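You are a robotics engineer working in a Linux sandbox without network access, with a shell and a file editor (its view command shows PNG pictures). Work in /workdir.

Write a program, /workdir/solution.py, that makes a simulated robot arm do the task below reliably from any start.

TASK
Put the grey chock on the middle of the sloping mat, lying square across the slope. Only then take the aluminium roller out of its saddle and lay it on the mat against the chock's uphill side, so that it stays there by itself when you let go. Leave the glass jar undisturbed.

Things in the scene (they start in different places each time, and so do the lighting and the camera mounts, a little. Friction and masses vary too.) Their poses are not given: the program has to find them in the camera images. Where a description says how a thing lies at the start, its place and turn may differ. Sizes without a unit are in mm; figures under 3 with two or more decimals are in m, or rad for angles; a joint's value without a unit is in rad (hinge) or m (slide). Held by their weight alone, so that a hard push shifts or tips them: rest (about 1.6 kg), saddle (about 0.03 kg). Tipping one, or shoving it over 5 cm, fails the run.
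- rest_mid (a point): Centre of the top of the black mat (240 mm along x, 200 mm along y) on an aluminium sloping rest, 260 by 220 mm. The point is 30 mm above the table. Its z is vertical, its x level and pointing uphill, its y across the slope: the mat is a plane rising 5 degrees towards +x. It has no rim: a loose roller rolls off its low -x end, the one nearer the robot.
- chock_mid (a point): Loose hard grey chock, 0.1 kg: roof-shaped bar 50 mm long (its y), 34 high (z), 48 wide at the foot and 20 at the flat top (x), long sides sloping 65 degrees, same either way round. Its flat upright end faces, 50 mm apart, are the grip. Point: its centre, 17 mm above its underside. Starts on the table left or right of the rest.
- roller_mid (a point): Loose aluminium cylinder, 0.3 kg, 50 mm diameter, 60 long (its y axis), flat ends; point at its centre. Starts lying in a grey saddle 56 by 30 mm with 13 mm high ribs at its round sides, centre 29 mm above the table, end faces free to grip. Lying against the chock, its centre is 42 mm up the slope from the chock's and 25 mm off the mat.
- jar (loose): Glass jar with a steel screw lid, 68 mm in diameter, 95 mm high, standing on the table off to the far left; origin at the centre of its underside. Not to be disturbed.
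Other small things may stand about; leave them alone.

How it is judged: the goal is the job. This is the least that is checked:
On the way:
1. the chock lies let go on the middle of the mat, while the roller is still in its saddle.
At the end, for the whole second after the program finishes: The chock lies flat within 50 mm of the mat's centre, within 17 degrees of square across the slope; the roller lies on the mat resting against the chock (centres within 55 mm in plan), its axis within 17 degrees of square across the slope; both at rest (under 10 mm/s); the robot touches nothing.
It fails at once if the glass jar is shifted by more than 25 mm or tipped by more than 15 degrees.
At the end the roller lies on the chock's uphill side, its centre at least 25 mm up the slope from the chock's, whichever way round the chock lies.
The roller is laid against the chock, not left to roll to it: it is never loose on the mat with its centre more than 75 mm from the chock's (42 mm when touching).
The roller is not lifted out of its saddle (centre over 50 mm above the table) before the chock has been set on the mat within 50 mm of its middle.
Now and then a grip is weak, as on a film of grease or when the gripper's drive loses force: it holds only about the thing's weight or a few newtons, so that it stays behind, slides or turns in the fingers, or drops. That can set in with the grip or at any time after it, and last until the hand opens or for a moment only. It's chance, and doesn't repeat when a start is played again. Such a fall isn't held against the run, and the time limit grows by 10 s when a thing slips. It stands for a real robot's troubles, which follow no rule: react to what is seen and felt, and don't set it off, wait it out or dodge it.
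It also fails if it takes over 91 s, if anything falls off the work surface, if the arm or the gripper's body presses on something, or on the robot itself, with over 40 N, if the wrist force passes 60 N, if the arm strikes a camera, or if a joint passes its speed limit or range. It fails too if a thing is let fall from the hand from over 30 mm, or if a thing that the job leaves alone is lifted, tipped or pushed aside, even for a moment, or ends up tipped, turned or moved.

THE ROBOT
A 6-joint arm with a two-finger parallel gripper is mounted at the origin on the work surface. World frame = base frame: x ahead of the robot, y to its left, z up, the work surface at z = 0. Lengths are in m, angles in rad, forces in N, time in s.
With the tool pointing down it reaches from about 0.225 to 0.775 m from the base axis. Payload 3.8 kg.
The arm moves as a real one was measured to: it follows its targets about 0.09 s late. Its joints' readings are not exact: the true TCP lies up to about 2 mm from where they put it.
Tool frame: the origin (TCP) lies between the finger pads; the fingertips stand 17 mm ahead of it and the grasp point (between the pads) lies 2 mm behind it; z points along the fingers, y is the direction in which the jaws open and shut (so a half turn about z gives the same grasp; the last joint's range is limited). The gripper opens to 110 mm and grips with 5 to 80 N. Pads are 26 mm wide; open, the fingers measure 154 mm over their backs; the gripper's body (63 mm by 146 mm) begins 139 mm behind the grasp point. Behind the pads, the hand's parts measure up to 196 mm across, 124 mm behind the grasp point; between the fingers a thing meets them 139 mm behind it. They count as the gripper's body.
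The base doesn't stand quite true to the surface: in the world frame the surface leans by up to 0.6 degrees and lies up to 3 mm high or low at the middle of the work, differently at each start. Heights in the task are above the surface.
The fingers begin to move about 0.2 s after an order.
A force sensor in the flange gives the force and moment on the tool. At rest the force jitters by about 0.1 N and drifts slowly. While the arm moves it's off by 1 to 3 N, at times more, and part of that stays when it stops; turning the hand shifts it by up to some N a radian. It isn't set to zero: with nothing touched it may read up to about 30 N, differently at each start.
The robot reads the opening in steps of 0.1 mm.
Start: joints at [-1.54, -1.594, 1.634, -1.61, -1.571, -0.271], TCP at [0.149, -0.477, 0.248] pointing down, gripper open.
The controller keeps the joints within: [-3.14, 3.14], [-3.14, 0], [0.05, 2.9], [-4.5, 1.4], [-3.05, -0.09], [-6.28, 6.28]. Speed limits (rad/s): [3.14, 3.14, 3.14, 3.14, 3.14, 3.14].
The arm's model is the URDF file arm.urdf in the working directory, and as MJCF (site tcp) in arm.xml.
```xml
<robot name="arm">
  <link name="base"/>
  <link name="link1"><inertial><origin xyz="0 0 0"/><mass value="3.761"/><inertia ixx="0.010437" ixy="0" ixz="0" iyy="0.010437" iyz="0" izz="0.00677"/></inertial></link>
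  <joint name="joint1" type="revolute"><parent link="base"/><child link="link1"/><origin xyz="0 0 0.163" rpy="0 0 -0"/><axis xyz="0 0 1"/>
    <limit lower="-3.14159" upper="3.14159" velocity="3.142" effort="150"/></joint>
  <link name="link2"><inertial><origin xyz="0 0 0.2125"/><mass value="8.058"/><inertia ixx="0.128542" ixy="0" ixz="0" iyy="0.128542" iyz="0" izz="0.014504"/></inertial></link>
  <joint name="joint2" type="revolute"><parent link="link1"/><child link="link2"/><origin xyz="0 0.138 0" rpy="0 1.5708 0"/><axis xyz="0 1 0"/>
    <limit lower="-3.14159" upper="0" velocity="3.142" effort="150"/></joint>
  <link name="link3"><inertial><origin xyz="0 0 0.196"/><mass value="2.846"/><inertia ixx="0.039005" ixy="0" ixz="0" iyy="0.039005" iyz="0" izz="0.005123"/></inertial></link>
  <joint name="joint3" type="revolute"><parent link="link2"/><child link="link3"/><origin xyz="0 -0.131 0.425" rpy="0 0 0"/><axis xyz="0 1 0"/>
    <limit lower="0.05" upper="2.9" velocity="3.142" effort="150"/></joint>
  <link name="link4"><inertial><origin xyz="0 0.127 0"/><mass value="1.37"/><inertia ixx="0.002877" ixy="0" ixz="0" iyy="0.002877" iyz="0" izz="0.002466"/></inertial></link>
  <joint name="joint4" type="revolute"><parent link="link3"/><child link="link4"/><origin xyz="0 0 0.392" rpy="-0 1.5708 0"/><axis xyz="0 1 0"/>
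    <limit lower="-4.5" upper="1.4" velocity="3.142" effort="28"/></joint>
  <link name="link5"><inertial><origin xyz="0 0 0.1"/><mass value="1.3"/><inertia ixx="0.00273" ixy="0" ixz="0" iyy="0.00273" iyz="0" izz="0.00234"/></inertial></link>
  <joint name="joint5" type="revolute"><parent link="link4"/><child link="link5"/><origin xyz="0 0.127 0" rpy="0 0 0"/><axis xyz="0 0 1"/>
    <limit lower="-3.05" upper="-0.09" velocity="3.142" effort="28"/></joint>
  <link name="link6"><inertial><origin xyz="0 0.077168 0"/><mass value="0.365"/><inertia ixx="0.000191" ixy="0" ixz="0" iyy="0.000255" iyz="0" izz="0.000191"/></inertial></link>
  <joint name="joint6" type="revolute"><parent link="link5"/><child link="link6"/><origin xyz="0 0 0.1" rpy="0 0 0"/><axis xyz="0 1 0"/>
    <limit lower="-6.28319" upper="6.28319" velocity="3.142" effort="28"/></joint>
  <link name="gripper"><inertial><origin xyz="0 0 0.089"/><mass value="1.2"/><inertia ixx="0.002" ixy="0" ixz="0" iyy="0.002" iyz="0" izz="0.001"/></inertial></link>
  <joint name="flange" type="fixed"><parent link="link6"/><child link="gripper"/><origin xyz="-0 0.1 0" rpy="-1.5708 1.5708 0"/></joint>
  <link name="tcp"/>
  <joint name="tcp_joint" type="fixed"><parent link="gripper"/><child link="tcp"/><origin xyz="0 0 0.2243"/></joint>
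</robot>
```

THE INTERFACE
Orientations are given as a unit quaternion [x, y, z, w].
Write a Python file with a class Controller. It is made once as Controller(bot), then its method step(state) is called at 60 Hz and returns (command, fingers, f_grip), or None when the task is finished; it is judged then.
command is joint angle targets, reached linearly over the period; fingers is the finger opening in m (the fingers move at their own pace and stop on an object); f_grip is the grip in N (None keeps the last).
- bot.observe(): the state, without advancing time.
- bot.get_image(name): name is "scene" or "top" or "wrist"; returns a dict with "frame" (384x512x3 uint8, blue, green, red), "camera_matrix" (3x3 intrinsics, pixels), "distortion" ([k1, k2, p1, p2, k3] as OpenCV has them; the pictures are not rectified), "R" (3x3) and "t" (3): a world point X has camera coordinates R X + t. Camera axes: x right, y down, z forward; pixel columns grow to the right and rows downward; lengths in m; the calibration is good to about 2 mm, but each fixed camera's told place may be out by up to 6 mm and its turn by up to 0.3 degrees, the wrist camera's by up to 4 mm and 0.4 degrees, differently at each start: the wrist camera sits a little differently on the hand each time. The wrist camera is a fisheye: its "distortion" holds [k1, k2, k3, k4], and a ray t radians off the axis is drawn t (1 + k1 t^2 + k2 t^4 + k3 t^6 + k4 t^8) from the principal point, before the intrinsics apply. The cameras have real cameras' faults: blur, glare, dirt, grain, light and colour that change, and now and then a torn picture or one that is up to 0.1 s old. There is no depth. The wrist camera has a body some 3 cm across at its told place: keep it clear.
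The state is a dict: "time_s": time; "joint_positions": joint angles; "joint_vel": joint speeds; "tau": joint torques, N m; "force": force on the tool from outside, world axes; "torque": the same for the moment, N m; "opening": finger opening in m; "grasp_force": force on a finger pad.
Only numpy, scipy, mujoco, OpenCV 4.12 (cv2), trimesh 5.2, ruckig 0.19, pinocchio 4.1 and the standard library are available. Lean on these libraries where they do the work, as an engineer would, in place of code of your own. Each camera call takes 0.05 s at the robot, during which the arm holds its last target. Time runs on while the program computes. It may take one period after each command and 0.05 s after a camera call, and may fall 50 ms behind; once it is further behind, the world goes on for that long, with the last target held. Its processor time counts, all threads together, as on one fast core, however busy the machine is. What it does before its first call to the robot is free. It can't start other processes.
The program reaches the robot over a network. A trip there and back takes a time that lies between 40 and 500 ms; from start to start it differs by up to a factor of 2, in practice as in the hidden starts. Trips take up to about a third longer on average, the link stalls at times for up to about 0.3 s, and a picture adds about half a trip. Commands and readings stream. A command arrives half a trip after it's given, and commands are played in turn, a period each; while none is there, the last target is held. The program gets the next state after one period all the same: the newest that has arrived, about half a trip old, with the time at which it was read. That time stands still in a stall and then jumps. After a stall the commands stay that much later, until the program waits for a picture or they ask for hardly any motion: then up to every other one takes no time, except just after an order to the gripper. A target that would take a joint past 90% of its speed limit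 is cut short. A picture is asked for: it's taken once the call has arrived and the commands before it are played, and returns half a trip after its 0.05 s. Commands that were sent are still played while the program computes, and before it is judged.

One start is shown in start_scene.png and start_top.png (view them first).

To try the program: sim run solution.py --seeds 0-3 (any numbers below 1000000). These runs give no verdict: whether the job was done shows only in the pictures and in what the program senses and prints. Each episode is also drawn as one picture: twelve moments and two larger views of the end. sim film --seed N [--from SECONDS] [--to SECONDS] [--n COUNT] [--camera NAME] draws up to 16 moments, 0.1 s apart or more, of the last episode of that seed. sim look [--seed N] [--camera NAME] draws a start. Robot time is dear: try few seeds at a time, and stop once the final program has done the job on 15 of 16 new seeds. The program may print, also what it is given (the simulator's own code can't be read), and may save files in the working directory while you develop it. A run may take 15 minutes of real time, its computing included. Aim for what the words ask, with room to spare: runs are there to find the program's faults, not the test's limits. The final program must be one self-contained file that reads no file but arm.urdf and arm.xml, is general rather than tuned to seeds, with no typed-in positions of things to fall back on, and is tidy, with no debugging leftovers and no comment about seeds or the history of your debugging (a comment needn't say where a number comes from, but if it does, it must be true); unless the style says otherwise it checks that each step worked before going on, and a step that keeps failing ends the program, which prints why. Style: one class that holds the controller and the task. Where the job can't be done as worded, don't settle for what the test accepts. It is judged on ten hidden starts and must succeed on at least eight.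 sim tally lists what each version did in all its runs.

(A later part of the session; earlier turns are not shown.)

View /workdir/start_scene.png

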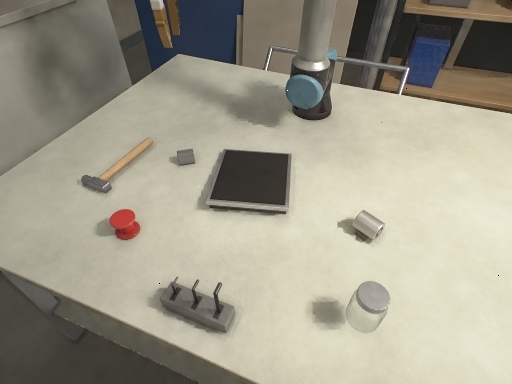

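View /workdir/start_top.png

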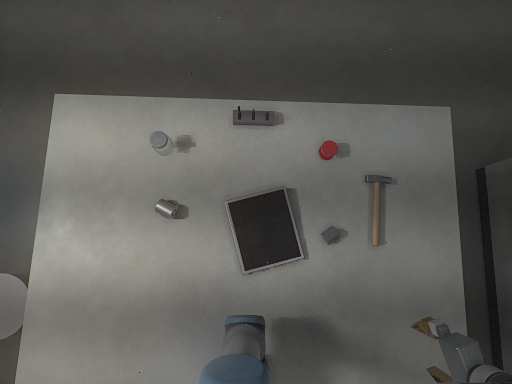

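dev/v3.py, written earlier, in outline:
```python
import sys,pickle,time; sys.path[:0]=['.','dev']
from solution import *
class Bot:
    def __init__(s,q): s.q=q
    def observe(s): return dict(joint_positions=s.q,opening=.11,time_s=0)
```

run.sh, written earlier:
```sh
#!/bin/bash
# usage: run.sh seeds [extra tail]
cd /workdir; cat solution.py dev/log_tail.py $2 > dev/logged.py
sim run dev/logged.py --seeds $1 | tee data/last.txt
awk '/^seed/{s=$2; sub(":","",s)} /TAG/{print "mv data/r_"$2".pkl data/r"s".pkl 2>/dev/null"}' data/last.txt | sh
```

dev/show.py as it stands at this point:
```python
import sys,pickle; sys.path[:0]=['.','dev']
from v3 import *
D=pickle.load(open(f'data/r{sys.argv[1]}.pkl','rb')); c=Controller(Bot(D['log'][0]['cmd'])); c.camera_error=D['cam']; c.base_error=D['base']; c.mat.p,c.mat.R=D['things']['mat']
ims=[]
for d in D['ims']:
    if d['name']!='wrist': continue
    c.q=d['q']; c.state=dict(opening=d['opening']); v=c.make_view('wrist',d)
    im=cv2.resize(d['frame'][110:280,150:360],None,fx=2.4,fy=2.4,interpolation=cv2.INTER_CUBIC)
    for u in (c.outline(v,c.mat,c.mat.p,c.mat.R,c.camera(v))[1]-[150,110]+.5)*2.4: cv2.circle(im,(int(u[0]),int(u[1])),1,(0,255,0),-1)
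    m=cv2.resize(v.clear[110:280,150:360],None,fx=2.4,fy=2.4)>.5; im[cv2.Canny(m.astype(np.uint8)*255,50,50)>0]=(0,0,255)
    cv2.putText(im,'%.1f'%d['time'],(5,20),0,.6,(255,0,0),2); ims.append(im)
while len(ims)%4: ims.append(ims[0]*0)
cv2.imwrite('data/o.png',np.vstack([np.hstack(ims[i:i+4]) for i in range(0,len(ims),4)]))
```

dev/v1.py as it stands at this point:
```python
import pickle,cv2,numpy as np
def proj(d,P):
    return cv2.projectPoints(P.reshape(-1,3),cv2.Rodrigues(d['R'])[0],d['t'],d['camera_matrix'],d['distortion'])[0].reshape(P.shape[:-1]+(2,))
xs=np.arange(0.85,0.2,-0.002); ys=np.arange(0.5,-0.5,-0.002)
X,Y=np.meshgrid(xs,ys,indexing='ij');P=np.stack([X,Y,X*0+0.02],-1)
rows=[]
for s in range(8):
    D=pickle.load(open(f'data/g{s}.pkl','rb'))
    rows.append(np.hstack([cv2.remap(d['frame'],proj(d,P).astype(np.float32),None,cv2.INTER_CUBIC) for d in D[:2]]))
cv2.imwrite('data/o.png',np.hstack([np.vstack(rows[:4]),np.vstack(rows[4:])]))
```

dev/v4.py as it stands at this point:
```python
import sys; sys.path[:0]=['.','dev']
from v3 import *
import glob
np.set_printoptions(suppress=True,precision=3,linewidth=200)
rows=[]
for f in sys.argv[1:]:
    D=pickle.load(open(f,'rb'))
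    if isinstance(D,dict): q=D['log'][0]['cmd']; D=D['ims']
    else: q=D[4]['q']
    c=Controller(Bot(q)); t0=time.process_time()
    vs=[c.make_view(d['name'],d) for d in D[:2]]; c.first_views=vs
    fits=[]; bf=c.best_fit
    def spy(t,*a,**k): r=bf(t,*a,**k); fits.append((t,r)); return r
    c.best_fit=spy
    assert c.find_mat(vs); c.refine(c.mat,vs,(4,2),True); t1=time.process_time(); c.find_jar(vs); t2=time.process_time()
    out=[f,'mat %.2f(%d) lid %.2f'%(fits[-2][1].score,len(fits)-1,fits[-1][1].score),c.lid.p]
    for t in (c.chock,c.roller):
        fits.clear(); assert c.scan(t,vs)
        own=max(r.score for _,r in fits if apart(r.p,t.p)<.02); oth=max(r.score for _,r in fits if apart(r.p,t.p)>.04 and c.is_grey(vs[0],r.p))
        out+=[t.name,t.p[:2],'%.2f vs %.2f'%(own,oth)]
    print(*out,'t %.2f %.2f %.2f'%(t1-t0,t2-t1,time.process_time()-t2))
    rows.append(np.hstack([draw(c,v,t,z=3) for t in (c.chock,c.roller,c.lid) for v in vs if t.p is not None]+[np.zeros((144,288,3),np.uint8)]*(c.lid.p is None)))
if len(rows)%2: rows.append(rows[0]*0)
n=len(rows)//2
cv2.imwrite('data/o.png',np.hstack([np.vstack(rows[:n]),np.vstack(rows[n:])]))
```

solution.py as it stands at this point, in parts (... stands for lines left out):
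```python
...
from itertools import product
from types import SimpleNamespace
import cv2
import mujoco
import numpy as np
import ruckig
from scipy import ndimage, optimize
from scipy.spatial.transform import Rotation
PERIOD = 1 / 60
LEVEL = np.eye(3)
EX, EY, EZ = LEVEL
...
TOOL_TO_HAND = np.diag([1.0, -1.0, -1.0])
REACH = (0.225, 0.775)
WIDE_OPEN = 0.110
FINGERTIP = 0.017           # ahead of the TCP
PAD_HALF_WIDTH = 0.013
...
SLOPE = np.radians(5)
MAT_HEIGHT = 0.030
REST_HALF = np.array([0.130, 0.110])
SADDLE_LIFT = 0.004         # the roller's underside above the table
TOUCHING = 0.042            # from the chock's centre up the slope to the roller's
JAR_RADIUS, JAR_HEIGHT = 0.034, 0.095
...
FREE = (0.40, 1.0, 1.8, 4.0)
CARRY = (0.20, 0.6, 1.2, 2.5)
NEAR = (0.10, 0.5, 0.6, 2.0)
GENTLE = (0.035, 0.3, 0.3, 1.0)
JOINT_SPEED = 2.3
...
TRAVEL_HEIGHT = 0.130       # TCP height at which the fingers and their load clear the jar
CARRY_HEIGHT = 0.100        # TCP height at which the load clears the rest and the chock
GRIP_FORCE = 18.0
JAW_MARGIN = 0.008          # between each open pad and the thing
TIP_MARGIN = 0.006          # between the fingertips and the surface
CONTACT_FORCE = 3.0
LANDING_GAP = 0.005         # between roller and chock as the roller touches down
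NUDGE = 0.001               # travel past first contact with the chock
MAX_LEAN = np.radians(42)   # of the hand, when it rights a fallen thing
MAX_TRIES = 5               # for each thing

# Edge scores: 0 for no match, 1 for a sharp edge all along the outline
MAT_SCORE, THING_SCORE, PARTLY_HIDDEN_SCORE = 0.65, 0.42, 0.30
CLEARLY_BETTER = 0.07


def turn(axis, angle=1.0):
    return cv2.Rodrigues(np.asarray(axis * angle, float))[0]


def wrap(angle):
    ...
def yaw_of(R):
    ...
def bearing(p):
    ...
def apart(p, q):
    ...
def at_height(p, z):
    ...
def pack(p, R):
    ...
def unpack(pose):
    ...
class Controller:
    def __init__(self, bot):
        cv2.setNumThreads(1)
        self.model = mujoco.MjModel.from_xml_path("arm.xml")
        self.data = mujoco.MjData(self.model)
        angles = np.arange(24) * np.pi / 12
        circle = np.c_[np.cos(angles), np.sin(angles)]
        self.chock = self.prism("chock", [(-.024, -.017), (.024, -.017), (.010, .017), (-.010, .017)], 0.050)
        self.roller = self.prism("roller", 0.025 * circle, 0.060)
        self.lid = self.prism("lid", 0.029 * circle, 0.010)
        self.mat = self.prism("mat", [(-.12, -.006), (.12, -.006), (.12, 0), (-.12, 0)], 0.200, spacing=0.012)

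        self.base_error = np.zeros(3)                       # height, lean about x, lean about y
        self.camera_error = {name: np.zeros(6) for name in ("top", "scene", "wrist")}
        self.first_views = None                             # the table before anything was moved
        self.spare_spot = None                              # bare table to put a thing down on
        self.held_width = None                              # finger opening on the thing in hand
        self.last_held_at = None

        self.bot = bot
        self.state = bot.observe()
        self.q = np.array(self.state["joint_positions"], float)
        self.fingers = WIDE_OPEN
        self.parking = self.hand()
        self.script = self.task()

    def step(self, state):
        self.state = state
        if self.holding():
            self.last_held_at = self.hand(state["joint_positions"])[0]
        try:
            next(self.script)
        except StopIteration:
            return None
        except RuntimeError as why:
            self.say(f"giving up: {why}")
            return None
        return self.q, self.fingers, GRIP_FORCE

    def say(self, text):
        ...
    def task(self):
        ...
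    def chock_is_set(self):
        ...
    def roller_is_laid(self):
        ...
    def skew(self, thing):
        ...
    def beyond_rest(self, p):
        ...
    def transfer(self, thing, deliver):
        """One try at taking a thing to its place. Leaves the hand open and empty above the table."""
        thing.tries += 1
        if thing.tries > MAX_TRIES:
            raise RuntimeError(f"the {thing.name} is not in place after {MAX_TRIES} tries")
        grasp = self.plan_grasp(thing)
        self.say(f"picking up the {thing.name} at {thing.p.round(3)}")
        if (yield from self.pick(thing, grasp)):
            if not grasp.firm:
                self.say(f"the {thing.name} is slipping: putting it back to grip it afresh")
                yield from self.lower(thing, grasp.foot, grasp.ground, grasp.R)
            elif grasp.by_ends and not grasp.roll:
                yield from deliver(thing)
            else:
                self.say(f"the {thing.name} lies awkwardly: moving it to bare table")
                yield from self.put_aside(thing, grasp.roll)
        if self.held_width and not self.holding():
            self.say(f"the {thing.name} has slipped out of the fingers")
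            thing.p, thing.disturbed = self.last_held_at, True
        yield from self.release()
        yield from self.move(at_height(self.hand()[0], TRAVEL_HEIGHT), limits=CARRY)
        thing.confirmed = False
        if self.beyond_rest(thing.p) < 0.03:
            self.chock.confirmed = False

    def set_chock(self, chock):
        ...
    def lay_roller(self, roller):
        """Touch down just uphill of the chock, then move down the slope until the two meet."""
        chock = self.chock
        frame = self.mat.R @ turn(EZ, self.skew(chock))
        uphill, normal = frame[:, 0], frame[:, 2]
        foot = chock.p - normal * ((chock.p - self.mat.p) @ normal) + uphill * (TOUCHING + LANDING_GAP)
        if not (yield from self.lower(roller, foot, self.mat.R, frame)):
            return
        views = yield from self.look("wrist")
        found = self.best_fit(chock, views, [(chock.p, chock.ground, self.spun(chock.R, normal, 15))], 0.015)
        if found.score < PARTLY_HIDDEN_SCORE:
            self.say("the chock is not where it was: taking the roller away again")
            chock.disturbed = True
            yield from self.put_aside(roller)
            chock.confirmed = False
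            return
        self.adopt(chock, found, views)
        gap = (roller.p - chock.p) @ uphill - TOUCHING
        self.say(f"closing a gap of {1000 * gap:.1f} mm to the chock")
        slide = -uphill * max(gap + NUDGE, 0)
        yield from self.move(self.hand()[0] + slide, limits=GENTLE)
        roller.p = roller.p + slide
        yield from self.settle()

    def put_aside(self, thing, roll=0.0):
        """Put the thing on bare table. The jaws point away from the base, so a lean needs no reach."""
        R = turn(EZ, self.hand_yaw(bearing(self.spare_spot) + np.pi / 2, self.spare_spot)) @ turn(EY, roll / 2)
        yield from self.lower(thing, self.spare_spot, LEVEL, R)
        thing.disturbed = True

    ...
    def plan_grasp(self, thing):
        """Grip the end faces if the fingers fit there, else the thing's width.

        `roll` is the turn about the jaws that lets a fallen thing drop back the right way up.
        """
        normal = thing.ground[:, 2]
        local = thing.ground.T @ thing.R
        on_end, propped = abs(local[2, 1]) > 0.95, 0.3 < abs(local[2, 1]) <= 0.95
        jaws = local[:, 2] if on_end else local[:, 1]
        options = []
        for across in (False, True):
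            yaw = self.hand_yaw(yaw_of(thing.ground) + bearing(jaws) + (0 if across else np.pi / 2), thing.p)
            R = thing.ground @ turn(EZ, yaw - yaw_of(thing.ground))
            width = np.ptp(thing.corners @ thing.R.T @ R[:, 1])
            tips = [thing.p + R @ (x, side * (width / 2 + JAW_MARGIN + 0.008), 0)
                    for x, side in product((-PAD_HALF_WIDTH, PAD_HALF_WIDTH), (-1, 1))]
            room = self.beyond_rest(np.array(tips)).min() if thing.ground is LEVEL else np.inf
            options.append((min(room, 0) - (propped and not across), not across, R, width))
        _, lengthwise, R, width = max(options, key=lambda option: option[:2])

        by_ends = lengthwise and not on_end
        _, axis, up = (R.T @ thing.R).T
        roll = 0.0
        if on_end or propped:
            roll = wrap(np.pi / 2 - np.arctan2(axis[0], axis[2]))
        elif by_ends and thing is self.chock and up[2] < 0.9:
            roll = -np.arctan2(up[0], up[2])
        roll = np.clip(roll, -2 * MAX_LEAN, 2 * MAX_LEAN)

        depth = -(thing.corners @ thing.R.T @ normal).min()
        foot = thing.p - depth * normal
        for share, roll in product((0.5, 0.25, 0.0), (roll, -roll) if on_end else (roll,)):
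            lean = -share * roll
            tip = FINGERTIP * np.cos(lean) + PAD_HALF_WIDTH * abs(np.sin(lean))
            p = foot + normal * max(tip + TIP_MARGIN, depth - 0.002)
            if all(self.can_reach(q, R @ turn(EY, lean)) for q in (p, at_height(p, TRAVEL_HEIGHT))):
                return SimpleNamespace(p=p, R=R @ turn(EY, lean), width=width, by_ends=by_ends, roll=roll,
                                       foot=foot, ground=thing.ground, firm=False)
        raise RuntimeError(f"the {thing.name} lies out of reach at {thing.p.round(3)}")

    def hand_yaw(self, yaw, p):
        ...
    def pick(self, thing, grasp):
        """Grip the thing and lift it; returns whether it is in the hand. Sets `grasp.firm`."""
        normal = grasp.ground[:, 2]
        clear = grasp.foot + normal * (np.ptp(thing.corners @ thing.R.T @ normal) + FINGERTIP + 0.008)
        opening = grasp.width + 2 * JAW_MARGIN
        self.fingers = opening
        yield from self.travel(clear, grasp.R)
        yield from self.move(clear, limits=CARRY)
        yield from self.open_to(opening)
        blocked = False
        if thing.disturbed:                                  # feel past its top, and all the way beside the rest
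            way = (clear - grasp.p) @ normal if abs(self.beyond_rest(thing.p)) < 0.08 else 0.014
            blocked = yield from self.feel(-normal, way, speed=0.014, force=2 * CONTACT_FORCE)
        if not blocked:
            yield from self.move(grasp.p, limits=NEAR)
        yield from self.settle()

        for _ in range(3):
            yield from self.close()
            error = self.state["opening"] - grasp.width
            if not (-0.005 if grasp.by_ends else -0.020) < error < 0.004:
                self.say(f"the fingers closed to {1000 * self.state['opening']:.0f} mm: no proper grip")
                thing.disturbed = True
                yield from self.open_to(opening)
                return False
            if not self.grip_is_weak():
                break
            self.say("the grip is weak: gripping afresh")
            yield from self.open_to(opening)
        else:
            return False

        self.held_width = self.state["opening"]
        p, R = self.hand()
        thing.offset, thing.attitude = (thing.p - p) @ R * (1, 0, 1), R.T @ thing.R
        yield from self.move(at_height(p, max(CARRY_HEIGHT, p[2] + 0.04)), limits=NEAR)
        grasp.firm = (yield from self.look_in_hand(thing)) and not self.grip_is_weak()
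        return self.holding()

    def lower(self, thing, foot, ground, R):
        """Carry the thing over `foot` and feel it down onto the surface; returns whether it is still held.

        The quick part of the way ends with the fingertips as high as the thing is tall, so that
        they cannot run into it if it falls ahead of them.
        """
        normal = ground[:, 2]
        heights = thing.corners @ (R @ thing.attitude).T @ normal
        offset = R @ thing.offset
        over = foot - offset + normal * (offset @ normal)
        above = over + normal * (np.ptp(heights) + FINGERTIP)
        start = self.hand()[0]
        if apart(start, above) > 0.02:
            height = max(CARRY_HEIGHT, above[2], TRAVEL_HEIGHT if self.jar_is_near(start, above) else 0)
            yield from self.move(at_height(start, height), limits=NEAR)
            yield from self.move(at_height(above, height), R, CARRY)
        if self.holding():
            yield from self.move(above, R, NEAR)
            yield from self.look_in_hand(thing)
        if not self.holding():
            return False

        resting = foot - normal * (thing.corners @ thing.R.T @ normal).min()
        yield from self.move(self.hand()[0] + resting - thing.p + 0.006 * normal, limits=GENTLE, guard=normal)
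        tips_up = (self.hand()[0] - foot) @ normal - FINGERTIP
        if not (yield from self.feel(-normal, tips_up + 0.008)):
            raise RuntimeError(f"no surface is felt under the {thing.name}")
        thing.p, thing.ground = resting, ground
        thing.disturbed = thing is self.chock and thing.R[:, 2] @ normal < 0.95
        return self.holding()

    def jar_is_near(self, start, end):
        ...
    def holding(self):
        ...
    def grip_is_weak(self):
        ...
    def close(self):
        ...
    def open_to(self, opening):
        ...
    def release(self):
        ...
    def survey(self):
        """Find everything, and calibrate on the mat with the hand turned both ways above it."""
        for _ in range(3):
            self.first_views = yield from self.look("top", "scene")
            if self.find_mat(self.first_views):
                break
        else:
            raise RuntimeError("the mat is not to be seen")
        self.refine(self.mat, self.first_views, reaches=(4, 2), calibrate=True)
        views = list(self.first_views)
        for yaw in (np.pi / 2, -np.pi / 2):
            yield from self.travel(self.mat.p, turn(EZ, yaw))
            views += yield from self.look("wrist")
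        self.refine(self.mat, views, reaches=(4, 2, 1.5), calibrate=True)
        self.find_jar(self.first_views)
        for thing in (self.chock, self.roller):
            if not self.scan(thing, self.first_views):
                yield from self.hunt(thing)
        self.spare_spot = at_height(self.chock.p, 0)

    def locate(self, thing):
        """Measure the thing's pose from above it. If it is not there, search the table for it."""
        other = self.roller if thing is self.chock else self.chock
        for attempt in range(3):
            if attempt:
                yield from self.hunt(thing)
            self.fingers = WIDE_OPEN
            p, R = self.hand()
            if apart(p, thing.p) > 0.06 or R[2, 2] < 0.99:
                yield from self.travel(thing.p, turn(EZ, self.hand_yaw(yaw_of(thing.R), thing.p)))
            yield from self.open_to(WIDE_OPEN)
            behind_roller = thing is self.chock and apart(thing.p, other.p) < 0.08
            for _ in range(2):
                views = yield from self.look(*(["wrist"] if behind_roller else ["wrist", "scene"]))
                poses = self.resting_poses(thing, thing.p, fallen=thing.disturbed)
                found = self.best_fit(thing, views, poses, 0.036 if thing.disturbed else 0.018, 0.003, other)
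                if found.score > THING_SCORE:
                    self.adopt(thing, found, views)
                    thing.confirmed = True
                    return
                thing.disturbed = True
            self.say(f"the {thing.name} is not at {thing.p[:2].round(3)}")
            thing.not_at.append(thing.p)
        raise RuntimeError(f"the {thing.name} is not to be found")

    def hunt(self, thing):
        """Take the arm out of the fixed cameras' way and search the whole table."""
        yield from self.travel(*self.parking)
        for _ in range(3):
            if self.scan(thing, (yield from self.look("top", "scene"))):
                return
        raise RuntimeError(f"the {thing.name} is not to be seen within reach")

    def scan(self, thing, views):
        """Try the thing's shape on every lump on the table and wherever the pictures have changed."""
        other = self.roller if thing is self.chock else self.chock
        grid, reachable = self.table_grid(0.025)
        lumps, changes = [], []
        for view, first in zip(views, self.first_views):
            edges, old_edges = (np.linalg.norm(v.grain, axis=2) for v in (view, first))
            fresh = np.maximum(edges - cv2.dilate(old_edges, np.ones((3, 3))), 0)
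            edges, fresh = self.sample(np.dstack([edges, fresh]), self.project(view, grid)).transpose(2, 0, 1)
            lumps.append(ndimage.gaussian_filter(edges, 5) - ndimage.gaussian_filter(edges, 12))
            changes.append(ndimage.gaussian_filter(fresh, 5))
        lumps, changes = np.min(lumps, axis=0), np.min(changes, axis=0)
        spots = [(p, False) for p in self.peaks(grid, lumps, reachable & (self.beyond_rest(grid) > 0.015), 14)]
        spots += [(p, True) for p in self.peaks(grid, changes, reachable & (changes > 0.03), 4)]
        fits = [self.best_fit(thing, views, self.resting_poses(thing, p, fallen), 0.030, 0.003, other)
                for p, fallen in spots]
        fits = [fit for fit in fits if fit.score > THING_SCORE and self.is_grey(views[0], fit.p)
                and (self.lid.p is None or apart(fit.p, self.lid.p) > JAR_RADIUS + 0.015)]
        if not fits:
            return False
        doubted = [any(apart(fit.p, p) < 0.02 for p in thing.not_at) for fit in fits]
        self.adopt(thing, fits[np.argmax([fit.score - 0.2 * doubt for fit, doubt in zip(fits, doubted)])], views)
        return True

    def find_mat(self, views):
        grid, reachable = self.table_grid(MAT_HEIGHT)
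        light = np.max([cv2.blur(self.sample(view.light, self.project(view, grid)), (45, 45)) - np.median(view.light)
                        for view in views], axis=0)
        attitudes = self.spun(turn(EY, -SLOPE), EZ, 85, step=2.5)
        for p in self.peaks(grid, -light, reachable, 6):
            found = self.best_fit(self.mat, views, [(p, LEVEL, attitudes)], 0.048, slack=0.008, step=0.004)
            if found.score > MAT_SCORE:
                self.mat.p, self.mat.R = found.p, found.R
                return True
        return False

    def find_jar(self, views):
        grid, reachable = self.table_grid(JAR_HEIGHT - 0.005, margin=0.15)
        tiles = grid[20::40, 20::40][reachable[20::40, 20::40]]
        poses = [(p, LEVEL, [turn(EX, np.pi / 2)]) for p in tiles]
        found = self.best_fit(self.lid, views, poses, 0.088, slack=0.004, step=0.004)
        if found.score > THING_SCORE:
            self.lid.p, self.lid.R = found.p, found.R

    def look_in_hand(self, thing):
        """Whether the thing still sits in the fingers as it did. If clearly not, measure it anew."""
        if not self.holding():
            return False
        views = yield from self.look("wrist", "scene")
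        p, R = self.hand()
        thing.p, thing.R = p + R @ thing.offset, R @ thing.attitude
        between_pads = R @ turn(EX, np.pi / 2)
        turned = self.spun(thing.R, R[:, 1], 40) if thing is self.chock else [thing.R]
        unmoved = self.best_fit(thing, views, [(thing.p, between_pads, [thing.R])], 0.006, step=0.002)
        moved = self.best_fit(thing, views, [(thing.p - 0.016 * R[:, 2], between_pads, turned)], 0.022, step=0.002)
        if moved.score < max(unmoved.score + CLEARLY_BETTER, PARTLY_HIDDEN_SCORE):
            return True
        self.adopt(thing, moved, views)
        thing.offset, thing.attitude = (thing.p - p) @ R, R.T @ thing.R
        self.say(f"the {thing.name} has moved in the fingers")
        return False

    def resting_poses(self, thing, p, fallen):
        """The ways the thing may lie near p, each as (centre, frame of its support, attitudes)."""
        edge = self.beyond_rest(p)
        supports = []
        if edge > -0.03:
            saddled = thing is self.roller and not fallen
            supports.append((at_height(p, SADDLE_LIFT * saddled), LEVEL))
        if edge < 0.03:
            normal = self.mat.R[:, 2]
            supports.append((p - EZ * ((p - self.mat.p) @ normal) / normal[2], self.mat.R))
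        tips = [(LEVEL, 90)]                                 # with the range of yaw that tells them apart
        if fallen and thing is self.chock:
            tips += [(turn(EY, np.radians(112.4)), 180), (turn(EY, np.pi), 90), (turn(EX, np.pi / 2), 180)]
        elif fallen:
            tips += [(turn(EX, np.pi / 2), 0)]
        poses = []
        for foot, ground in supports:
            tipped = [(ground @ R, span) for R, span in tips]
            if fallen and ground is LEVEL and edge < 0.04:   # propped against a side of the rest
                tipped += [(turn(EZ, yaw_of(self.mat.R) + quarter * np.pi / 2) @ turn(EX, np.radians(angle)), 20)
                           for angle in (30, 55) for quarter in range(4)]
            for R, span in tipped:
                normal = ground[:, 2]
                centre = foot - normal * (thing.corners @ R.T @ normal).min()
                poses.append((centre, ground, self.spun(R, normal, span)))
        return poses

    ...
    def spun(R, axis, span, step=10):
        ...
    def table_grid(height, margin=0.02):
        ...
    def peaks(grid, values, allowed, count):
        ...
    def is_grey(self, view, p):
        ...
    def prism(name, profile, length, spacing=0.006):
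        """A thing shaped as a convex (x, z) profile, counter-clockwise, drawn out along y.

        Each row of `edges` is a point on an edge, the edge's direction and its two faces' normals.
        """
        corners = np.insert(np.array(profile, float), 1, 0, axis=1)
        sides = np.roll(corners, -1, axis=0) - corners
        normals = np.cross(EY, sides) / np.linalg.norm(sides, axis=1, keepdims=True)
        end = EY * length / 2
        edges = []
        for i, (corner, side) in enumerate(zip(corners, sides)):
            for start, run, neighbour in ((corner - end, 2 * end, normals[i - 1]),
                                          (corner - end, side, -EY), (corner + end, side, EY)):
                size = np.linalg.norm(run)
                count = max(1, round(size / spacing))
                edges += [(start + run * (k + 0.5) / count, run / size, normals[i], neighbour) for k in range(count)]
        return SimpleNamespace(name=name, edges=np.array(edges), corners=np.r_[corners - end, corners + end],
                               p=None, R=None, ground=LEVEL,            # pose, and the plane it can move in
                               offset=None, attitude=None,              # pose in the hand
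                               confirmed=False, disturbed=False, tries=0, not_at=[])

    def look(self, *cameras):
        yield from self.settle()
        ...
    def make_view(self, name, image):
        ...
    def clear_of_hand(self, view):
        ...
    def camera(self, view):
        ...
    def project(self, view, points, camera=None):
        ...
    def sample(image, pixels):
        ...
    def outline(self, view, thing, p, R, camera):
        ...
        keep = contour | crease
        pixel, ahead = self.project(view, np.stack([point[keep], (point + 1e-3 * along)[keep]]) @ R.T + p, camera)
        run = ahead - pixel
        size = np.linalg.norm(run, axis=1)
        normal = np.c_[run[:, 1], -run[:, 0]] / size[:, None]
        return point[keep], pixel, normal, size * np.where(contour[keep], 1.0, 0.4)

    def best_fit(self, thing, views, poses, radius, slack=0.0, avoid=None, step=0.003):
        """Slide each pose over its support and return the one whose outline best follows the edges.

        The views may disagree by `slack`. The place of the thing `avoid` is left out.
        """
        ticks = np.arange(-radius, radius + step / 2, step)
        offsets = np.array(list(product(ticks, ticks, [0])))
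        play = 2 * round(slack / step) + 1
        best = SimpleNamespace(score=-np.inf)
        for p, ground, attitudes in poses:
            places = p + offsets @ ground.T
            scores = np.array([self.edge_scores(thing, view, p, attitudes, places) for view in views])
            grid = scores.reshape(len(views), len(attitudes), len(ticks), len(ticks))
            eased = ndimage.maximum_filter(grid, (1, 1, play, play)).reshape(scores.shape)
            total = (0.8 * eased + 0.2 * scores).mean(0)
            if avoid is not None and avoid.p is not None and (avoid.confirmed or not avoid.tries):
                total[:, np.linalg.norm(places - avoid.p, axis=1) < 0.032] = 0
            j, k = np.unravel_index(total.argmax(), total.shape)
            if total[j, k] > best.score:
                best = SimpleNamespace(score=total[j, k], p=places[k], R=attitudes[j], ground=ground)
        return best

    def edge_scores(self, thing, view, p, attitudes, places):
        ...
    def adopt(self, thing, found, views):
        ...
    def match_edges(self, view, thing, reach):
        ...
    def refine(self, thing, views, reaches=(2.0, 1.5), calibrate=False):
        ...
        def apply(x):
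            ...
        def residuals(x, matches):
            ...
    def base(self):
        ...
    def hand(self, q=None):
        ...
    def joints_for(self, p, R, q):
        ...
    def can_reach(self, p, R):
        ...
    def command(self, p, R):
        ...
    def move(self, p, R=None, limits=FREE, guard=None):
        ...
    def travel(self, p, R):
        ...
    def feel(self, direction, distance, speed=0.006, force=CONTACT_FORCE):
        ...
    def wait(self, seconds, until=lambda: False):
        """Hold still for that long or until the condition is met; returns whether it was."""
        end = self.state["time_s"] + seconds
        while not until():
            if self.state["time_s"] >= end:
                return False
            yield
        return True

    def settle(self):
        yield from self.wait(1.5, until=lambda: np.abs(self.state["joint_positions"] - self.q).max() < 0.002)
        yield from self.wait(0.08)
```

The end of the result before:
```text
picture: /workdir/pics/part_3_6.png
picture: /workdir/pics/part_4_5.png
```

```bash
cd /workdir; cat > dev/v5.py <<'E'
import sys,pickle; sys.path[:0]=['.','dev']
from v3 import *
D=pickle.load(open(f'data/r{sys.argv[1]}.pkl','rb')); c=Controller(Bot(D['log'][0]['cmd'])); c.camera_error=D['cam']; c.base_error=D['base']
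c.chock.p,c.chock.R=D['things']['chock']; c.mat.p,c.mat.R=D['things']['mat']; rows=[]
for d in D['ims']:
    if d['name']!='wrist' or d['time']<15: continue
    c.q=d['q']; c.state=dict(opening=d['opening']); v=c.make_view('wrist',d)
    if apart(c.hand()[0],c.chock.p)>.1: continue
    f=c.best_fit(c.chock,[v],[(c.chock.p,c.mat.R,[c.chock.R])],.009,step=.001)
    a=draw(c,v,c.chock,40,3); a0=a.copy()
    v.frame=cv2.cvtColor((np.linalg.norm(v.grain,axis=2)*255).astype(np.uint8),cv2.COLOR_GRAY2BGR); b=draw(c,v,c.chock,40,3)
    cv2.putText(a,'%.1f %.2f n%.3f'%(d['time'],f.score,(v.faint/np.exp(v.light)).mean()/.6),(3,15),0,.5,(0,255,255)); rows.append(np.vstack([a,b]))
cv2.imwrite('data/o.png',np.hstack(rows[:8]))
E
python dev/v5.py 6
```

View /workdir/data/o.png

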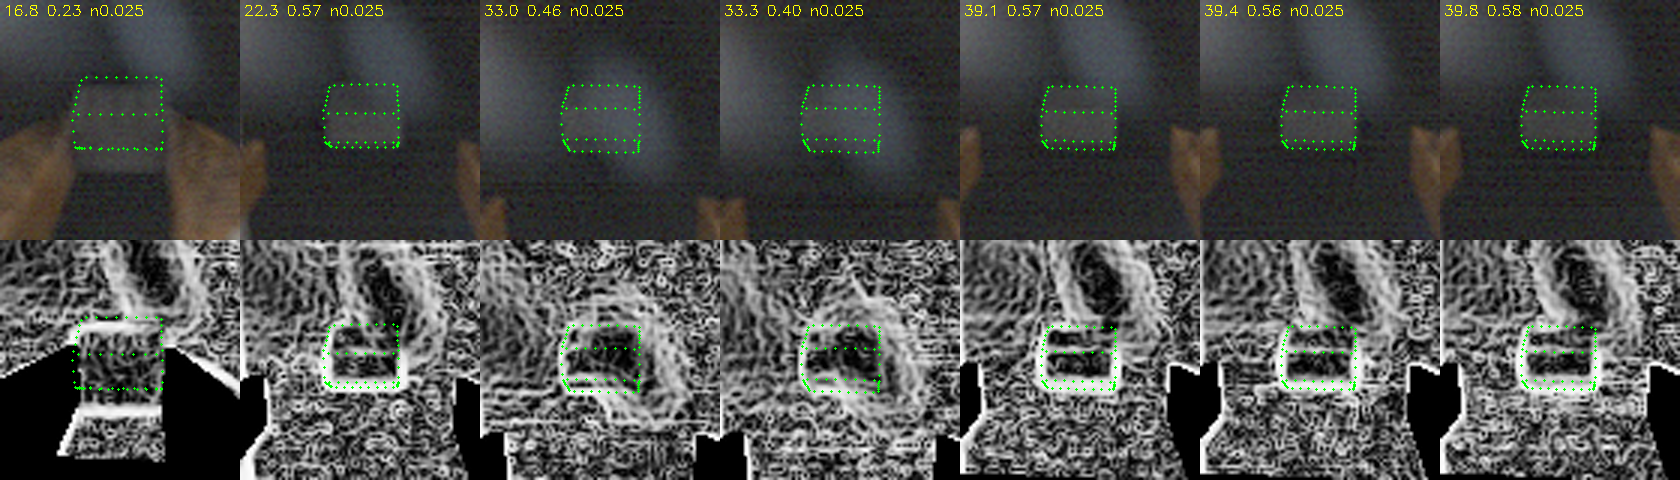

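```bash
cd /workdir; python - <<'E'
s=open('solution.py').read()
def rep(a,b):
    global s
    assert s.count(a)==1,(s.count(a),a)
    s=s.replace(a,b)
a=s.index("    def locate(self"); b=s.index("    def find_mat")
s=s[:a]+'''    def locate(self, thing):
        """Measure the thing's pose from above it. If it is not there, search the table for it."""
        for attempt in range(3):
            if attempt:
                yield from self.hunt(thing)
            self.fingers = WIDE_OPEN
            p, R = self.hand()
            if apart(p, thing.p) > 0.06 or R[2, 2] < 0.99:
                yield from self.travel(thing.p, turn(EZ, self.hand_yaw(yaw_of(thing.R), thing.p)))
            yield from self.open_to(WIDE_OPEN)
            if (yield from self.inspect(thing)):
                return
            p, R = self.hand()                               # another viewpoint, past any dirt on the lens
            yield from self.move(p - 0.025 * R[:, 0] + 0.02 * R[:, 1])
            if (yield from self.inspect(thing)):
                return
            self.say(f"the {thing.name} is not at {thing.p[:2].round(3)}")
            thing.not_at.append(thing.p)
        raise RuntimeError(f"the {thing.name} is not to be found")

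    def inspect(self, thing):
        """Look for the thing near where it is thought to be; returns whether it is there."""
        behind_roller = thing is self.chock and not self.roller.disturbed and apart(thing.p, self.roller.p) < 0.08
        views = yield from self.look(*(["wrist"] if behind_roller else ["wrist", "scene"]))
        poses = self.resting_poses(thing, thing.p, fallen=thing.disturbed)
        for used, needed in ((views, THING_SCORE), (views[:1], ONE_VIEW_SCORE)):
            found = self.best_fit(thing, used, poses, 0.036 if thing.disturbed else 0.018, slack=0.003)
            if found.score > needed:
                self.adopt(thing, found, used)
                thing.confirmed = True
                return True
        return False

    def hunt(self, thing):
        """Take the arm out of the fixed cameras' way and search the whole table."""
        thing.disturbed = thing.tries > 0
        yield from self.travel(*self.parking)
        for _ in range(3):
            views = yield from self.look("top", "scene")
            if self.scan(thing, views, THING_SCORE) or self.scan(thing, views[:1], ONE_VIEW_SCORE):
                return
        raise RuntimeError(f"the {thing.name} is not to be seen within reach")

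    def scan(self, thing, views, needed):
        """Try the thing's shape on every lump on the table or, once it was handled, on all that has changed."""
        grid, allowed = self.table_grid(0.025)
        maps = []
        for view, first in zip(views, self.first_views):
            edges = np.linalg.norm(view.grain, axis=2)
            if thing.tries:
                edges = np.maximum(edges - cv2.dilate(np.linalg.norm(first.grain, axis=2), np.ones((3, 3))), 0)
            edges = self.sample(edges, self.project(view, grid))
            maps.append(ndimage.gaussian_filter(edges, 5) - ndimage.gaussian_filter(edges, 12))
        if thing.tries:
            spots = [*self.peaks(grid, np.min(maps, axis=0), allowed, 5), thing.home]
        else:
            spots = self.peaks(grid, np.min(maps, axis=0), allowed & (self.beyond_rest(grid) > 0.015), 14)
        fits = [self.best_fit(thing, views, self.resting_poses(thing, p, thing.disturbed), 0.030, slack=0.003)
                for p in spots]
        fits = [fit for fit in fits if fit.score > needed and self.is_grey(views[0], fit.p)
                and (self.lid.p is None or apart(fit.p, self.lid.p) > JAR_RADIUS + 0.010)]
        if not fits:
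            return False
        doubted = [any(apart(fit.p, p) < 0.02 for p in thing.not_at) for fit in fits]
        self.adopt(thing, fits[np.argmax([fit.score - 0.2 * doubt for fit, doubt in zip(fits, doubted)])], views)
        return True

'''+s[b:]
rep("""            if not self.scan(thing, self.first_views):
                yield from self.hunt(thing)
        self.spare_spot = at_height(self.chock.p, 0)
""","""            if not self.scan(thing, self.first_views, THING_SCORE):
                yield from self.hunt(thing)
""")
rep("        self.spare_spot = None                              # bare table to put a thing down on\n","")
rep('''        """Put the thing on bare table. The jaws point away from the base, so a lean needs no reach."""
        R = turn(EZ, self.hand_yaw(bearing(self.spare_spot) + np.pi / 2, self.spare_spot)) @ turn(EY, roll / 2)
        yield from self.lower(thing, self.spare_spot, LEVEL, R)
''','''        """Put the thing where the chock lay. The jaws line up with the base, so a lean needs no reach."""
        spot = at_height(self.chock.home, 0)
        R = turn(EZ, self.hand_yaw(bearing(spot) + np.pi / 2, spot)) @ turn(EY, roll / 2)
        yield from self.lower(thing, spot, LEVEL, R)
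''')
rep("""        thing.tries += 1
""","""        if not thing.tries:
            thing.home = thing.p
        thing.tries += 1
""")
rep("""                               offset=None, attitude=None,              # pose in the hand
                               confirmed=False, disturbed=False, tries=0, not_at=[])""",
"""                               offset=None, attitude=None,              # pose in the hand
                               steady=False,                            # has not moved in the fingers
                               confirmed=False,                         # seen from close by since last handled
                               disturbed=False,                         # may lie any way up
                               home=None, not_at=[], tries=0)""")
rep("MAT_SCORE, THING_SCORE, PARTLY_HIDDEN_SCORE = 0.65, 0.42, 0.30\nCLEARLY_BETTER = 0.07\n","""MAT_SCORE = 0.65
THING_SCORE = 0.42
ONE_VIEW_SCORE = 0.52       # when the other view disagrees or is blocked
IN_HAND_SCORE = 0.30
CLEARLY_BETTER = 0.07
""")
a=s.index("    def look_in_hand"); b=s.index("    def resting_poses")
s=s[:a]+'''    def look_in_hand(self, thing):
        """Check that the thing still sits in the fingers as it did. If clearly not, measure it anew."""
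        views = yield from self.look("wrist", "scene")
        p, R = self.hand()
        thing.p, thing.R = p + R @ thing.offset, R @ thing.attitude
        between_pads = R @ turn(EX, np.pi / 2)
        turned = self.spun(thing.R, R[:, 1], 40) if thing is self.chock else [thing.R]
        unmoved = self.best_fit(thing, views, [(thing.p, between_pads, [thing.R])], 0.006, step=0.002)
        moved = self.best_fit(thing, views, [(thing.p - 0.016 * R[:, 2], between_pads, turned)], 0.022, step=0.002)
        if moved.score > max(unmoved.score + CLEARLY_BETTER, IN_HAND_SCORE):
            self.adopt(thing, moved, views)
            thing.offset, thing.attitude, thing.steady = (thing.p - p) @ R, R.T @ thing.R, False
            self.say(f"the {thing.name} has moved in the fingers")
        yield                                                # for readings newer than the pictures

'''+s[b:]
rep("""        grasp.firm = (yield from self.look_in_hand(thing)) and not self.grip_is_weak()
        return self.holding()
""","""        if self.holding():
            yield from self.look_in_hand(thing)
        return self.holding()
""")
rep("thing.offset, thing.attitude = (thing.p - p) @ R * (1, 0, 1), R.T @ thing.R","thing.offset, thing.attitude, thing.steady = (thing.p - p) @ R * (1, 0, 1), R.T @ thing.R, True")
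rep(" Sets `grasp.firm`.","")
rep("if not grasp.firm:","if self.grip_is_weak() or not thing.steady:")
rep(", ground=thing.ground, firm=False)",", ground=thing.ground)")
rep("""        if found.score < PARTLY_HIDDEN_SCORE:
            self.say("the chock is not where it was: taking the roller away again")
            chock.disturbed = True
            yield from self.put_aside(roller)
            chock.confirmed = False
            return
        self.adopt(chock, found, views)
""","""        if found.score > THING_SCORE:
            self.adopt(chock, found, views)
        elif not roller.steady:                              # hanging low, it may have struck the chock
            self.say("the chock is not to be seen: taking the roller away again")
            chock.disturbed, chock.confirmed = True, False
            yield from self.put_aside(roller)
            return
""")
rep("""radius, slack=0.0, avoid=None, step=0.003):""","""radius, slack=0.0, step=0.003):""")
rep("""        The views may disagree by `slack`. The place of the thing `avoid` is left out.
        \"\"\"
""","""        The views may disagree by `slack`. The roller is not looked for where the chock is known
        to be, and a chock that is not upright has to fit a little better than one that is.
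        \"\"\"
""")
rep("""            if avoid is not None and avoid.p is not None and (avoid.confirmed or not avoid.tries):
                total[:, np.linalg.norm(places - avoid.p, axis=1) < 0.032] = 0
""","""            if thing is self.chock:
                total[[R[2, 2] < 0.9 for R in attitudes]] -= 0.04
            elif thing is self.roller and (self.chock.confirmed or not self.chock.tries):
                total[:, np.linalg.norm(places - self.chock.p, axis=1) < 0.032] = 0
""")
rep("""        end = self.state["time_s"] + seconds
        while not until():""","""        yield                                                # the readings may be old after computing
        end = self.state["time_s"] + seconds
        while not until():""")
rep("        yield from self.wait(0.08)","        yield from self.wait(0.05)")
open('solution.py','w').write(s)
E
sed -i 's/assert c.scan(t,vs)/assert c.scan(t,vs,.42)/' dev/v4.py
OMP_NUM_THREADS=1 python dev/v4.py data/g0.pkl data/g4.pkl
(echo; echo "S=5"; cat dev/t0.py) > dev/t.py; dev/run.sh 5 dev/t.py | awk '/DROP/{f=1} f||/seed|peaks/'
(cat dev/drop_tail.py; echo "PLAN={'chock':0.05}") > dev/t.py; dev/run.sh 2,4 dev/t.py
```

```text
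data/g0.pkl mat 0.86(2) lid 0.70 [0.762 0.316 0.09 ] chock [0.541 0.335] 0.67 vs 0.40 roller [ 0.506 -0.195] 0.57 vs 0.32 t 0.58 0.23 1.10
data/g4.pkl mat 0.93(1) lid 0.56 [0.762 0.268 0.09 ] chock [0.497 0.236] 0.68 vs 0.36 roller [ 0.456 -0.212] 0.57 vs 0.34 t 0.34 0.23 1.51
seed 5: ran (61.1 s, 1.52 s of it while the program computed)
  peaks (forces smoothed over 0.04 s; joint_speed as a share of its limit): {'wrist_N': 19.65, 'joint_speed': 0.73}
     28.5 s     [DROP]
     28.9 s     [pad force 6.6]
     29.6 s  the roller has slipped out of the fingers
     31.4 s     [chock 0.67 mat[-2.7  0.1 17. ] skew 0.2 up [ 0.1 -0.   1. ]]
     33.0 s     [fit roller 0.35 [0.548 0.098 0.051]]
     33.0 s     [fit roller 0.37 [0.577 0.088 0.053]]
     34.4 s     [fit roller 0.35 [0.557 0.1   0.051]]
     34.4 s     [fit roller 0.35 [0.532 0.1   0.039]]
     34.4 s  the roller is not at [0.562 0.118]
     38.5 s     [roller 0.42 [684.2 304.1  25. ] yaw -6 up [0. 0. 1.]]
     41.9 s     [roller 0.54 [683.8 305.   25. ] yaw -6 up [0. 0. 1.]]
     41.9 s  picking up the roller at [0.684 0.305 0.025]
     44.7 s     [feel False 14.0 of 14.0]
     47.6 s     [fit roller 0.43 [0.684 0.305 0.102]]
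     51.5 s     [fit roller 0.41 [0.623 0.013 0.096]]
     56.0 s     [feel True 7.9 of 20.0]
     56.1 s     [chock 0.77 mat[-3.3  1.2 17. ] skew 0.7 up [ 0.1 -0.   1. ]]
     56.1 s  closing a gap of 5.5 mm to the chock
     58.9 s     [chock 0.72 mat[-5.1  0.2 17. ] skew 0.2 up [ 0.1 -0.   1. ]]
     59.2 s     [roller 0.67 mat[37.1  1.2 25. ] skew 0.6 up [ 0.1 -0.   1. ]]
     59.2 s  done: the roller rests against the chock
    TAG 00451
seed 5 drawn, picture: /workdir/pics/film_20_5.png
1 run
seed 2: ran (100.98 s, 2.64 s of it while the program computed)
  peaks (forces smoothed over 0.04 s; joint_speed as a share of its limit): {'wrist_N': 24.74, 'joint_speed': 0.73}
  printed:
      5.9 s     [fit lid 0.61 [0.742 0.296 0.09 ]]
      5.9 s     [chock 0.67 [568.1 269.8  17. ] yaw -18 up [0. 0. 1.]]
      5.9 s     [roller 0.62 [ 588.7 -243.1   29. ] yaw -3 up [0. 0. 1.]]
      8.3 s     [chock 0.73 [568.9 269.3  17. ] yaw -17 up [0. 0. 1.]]
      8.3 s  picking up the chock at [0.569 0.269 0.017]
     13.9 s     [DROP]
     14.2 s     [pad force 3.3]
     14.9 s  the chock has slipped out of the fingers
     17.3 s     [fit chock 0.27 [0.572 0.208 0.044]]
     17.3 s     [fit chock 0.32 [0.602 0.21  0.017]]
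     18.9 s     [fit chock 0.28 [0.572 0.208 0.044]]
     18.9 s     [fit chock 0.32 [0.59  0.198 0.03 ]]
     18.9 s  the chock is not at [0.572 0.174]
     22.5 s     [chock 0.56 [577.6 256.3  25. ] yaw 83 up [0. 1. 0.]]
     26.4 s     [chock 0.48 [577.1 256.7  25. ] yaw 81 up [0. 1. 0.]]
     26.4 s  picking up the chock at [0.577 0.257 0.025]
     33.1 s     [feel False 47.7 of 47.7]
     35.3 s     [fit chock 0.22 [0.577 0.255 0.093]]
     35.3 s     [fit chock 0.22 [0.577 0.256 0.091]]
     35.9 s  the chock lies awkwardly: moving it to bare table
     39.2 s     [fit chock 0.29 [0.569 0.268 0.071]]
     39.2 s     [fit chock 0.30 [0.57  0.267 0.073]]
     43.2 s     [feel True 6.9 of 23.7]
     46.6 s     [chock 0.63 [575.8 269.4  15.7] yaw 27 up [-0.9  0.  -0.4]]
     46.6 s  picking up the chock at [0.576 0.269 0.016]
     52.3 s     [feel False 42.9 of 42.9]
     54.4 s     [fit chock 0.34 [0.575 0.269 0.085]]
     54.4 s     [fit chock 0.35 [0.575 0.269 0.087]]
     54.9 s  the chock lies awkwardly: moving it to bare table
     58.2 s     [fit chock 0.33 [0.57  0.267 0.06 ]]
     58.2 s     [fit chock 0.32 [0.57  0.267 0.06 ]]
     61.6 s     [feel True 5.0 of 31.2]
     64.4 s     [chock 0.65 [579.9 246.8  17. ] yaw -66 up [0. 0. 1.]]
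     64.4 s  picking up the chock at [0.58  0.247 0.017]
     69.4 s     [feel False 36.0 of 36.0]
     75.3 s     [fit chock 0.28 [0.577 0.074 0.075]]
     75.3 s     [fit chock 0.29 [0.575 0.075 0.075]]
     80.0 s     [pad force 10.9]
     80.1 s     [pad force 11.1]
     80.2 s     [feel True 13.2 of 20.0]
     82.2 s     [chock 0.69 mat[ 1.4  1.  17. ] skew 2.2 up [ 0.1 -0.   1. ]]
     84.3 s     [roller 0.60 [ 589.2 -241.7   29. ] yaw -3 up [0. 0. 1.]]
     84.3 s  picking up the roller at [ 0.589 -0.242  0.029]
     88.8 s     [fit roller 0.41 [ 0.589 -0.242  0.096]]
     88.8 s     [fit roller 0.38 [ 0.589 -0.242  0.094]]
    TAG 19752
     91.9 s     [fit roller 0.39 [0.62  0.066 0.099]]
    TAG 19752
    TAG 19752
     95.7 s     [feel True 3.6 of 20.0]
     95.8 s     [chock 0.71 mat[ 0.  1. 17.] skew 0.7 up [ 0.1 -0.   1. ]]
     95.8 s  closing a gap of 6.3 mm to the chock
    TAG 19752
     98.7 s     [chock 0.61 mat[-2.3  0.4 17. ] skew 0.3 up [ 0.1 -0.   1. ]]
     99.1 s     [roller 0.67 mat[39.7  3.  25. ] skew 3.1 up [ 0.1 -0.   1. ]]
     99.1 s  done: the roller rests against the chock
    TAG 19752
seed 4: ran (78.18 s, 2.55 s of it while the program computed)
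  peaks (forces smoothed over 0.04 s; joint_speed as a share of its limit): {'wrist_N': 25.5, 'joint_speed': 0.73}
  printed:
      5.8 s     [fit lid 0.55 [0.77  0.268 0.09 ]]
      5.8 s     [chock 0.68 [503.6 235.9  17. ] yaw -12 up [0. 0. 1.]]
      5.8 s     [roller 0.57 [ 463.  -212.2   29. ] yaw -11 up [0. 0. 1.]]
      8.6 s     [chock 0.74 [503.3 236.4  17. ] yaw -12 up [0. 0. 1.]]
      8.6 s  picking up the chock at [0.503 0.236 0.017]
     14.1 s     [DROP]
     14.4 s     [pad force 3.4]
     15.2 s  the chock has slipped out of the fingers
     17.5 s     [fit chock 0.33 [0.507 0.097 0.016]]
     19.2 s     [fit chock 0.35 [0.507 0.097 0.016]]
     19.2 s  the chock is not at [0.543 0.109]
     22.5 s     [chock 0.64 [548.2 179.7  25. ] yaw 109 up [0. 1. 0.]]
     25.9 s     [chock 0.58 [546.7 179.2  25. ] yaw 111 up [0. 1. 0.]]
     25.9 s  picking up the chock at [0.547 0.179 0.025]
     32.1 s     [feel False 47.7 of 47.7]
     32.9 s  the grip is weak: gripping afresh
     35.4 s     [fit chock 0.21 [0.548 0.177 0.098]]
     35.4 s     [fit chock 0.21 [0.548 0.177 0.098]]
     35.9 s  the chock lies awkwardly: moving it to bare table
     38.9 s     [fit chock 0.32 [0.503 0.236 0.067]]
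     38.9 s     [fit chock 0.33 [0.503 0.236 0.067]]
     42.4 s     [feel True 3.7 of 23.7]
     45.6 s     [chock 0.66 [507.4 232.5  17. ] yaw 25 up [0. 0. 1.]]
     45.6 s  picking up the chock at [0.507 0.232 0.017]
     48.8 s     [feel False 14.0 of 14.0]
     51.6 s     [fit chock 0.36 [0.504 0.231 0.1  ]]
     51.6 s     [fit chock 0.41 [0.496 0.227 0.086]]
     52.6 s     [pad force 10.9]
     52.7 s     [pad force 18.8]
     54.5 s     [fit chock 0.28 [0.574 0.001 0.079]]
     54.5 s     [fit chock 0.33 [0.574 0.001 0.079]]
     57.6 s     [feel True 2.3 of 20.0]
     59.5 s     [chock 0.50 mat[ 1.  0. 17.] skew 1.7 up [ 0.1 -0.   1. ]]
     61.4 s     [roller 0.57 [ 461.7 -210.6   29. ] yaw -12 up [0. 0. 1.]]
     61.4 s  picking up the roller at [ 0.462 -0.211  0.029]
     65.9 s     [fit roller 0.40 [ 0.464 -0.211  0.102]]
     65.9 s     [fit roller 0.35 [ 0.464 -0.211  0.102]]
     68.3 s     [fit roller 0.42 [ 0.623 -0.01   0.101]]
     72.6 s     [feel True 7.9 of 20.0]
     72.7 s     [chock 0.61 mat[-0.4  1.4 17. ] skew 1.6 up [ 0.1 -0.   1. ]]
     72.7 s  closing a gap of 6.4 mm to the chock
     75.7 s     [chock 0.53 mat[-4.1  0.1 17. ] skew 3.0 up [ 0.1 -0.   1. ]]
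     76.2 s     [roller 0.68 mat[43.5  2.  25. ] skew 3.1 up [ 0.1 -0.   1. ]]
     76.2 s  done: the roller rests against the chock
    TAG 03284
seed 2 drawn, picture: /workdir/pics/film_22_2.png
seed 4 drawn, picture: /workdir/pics/film_22_4.png
2 run
```

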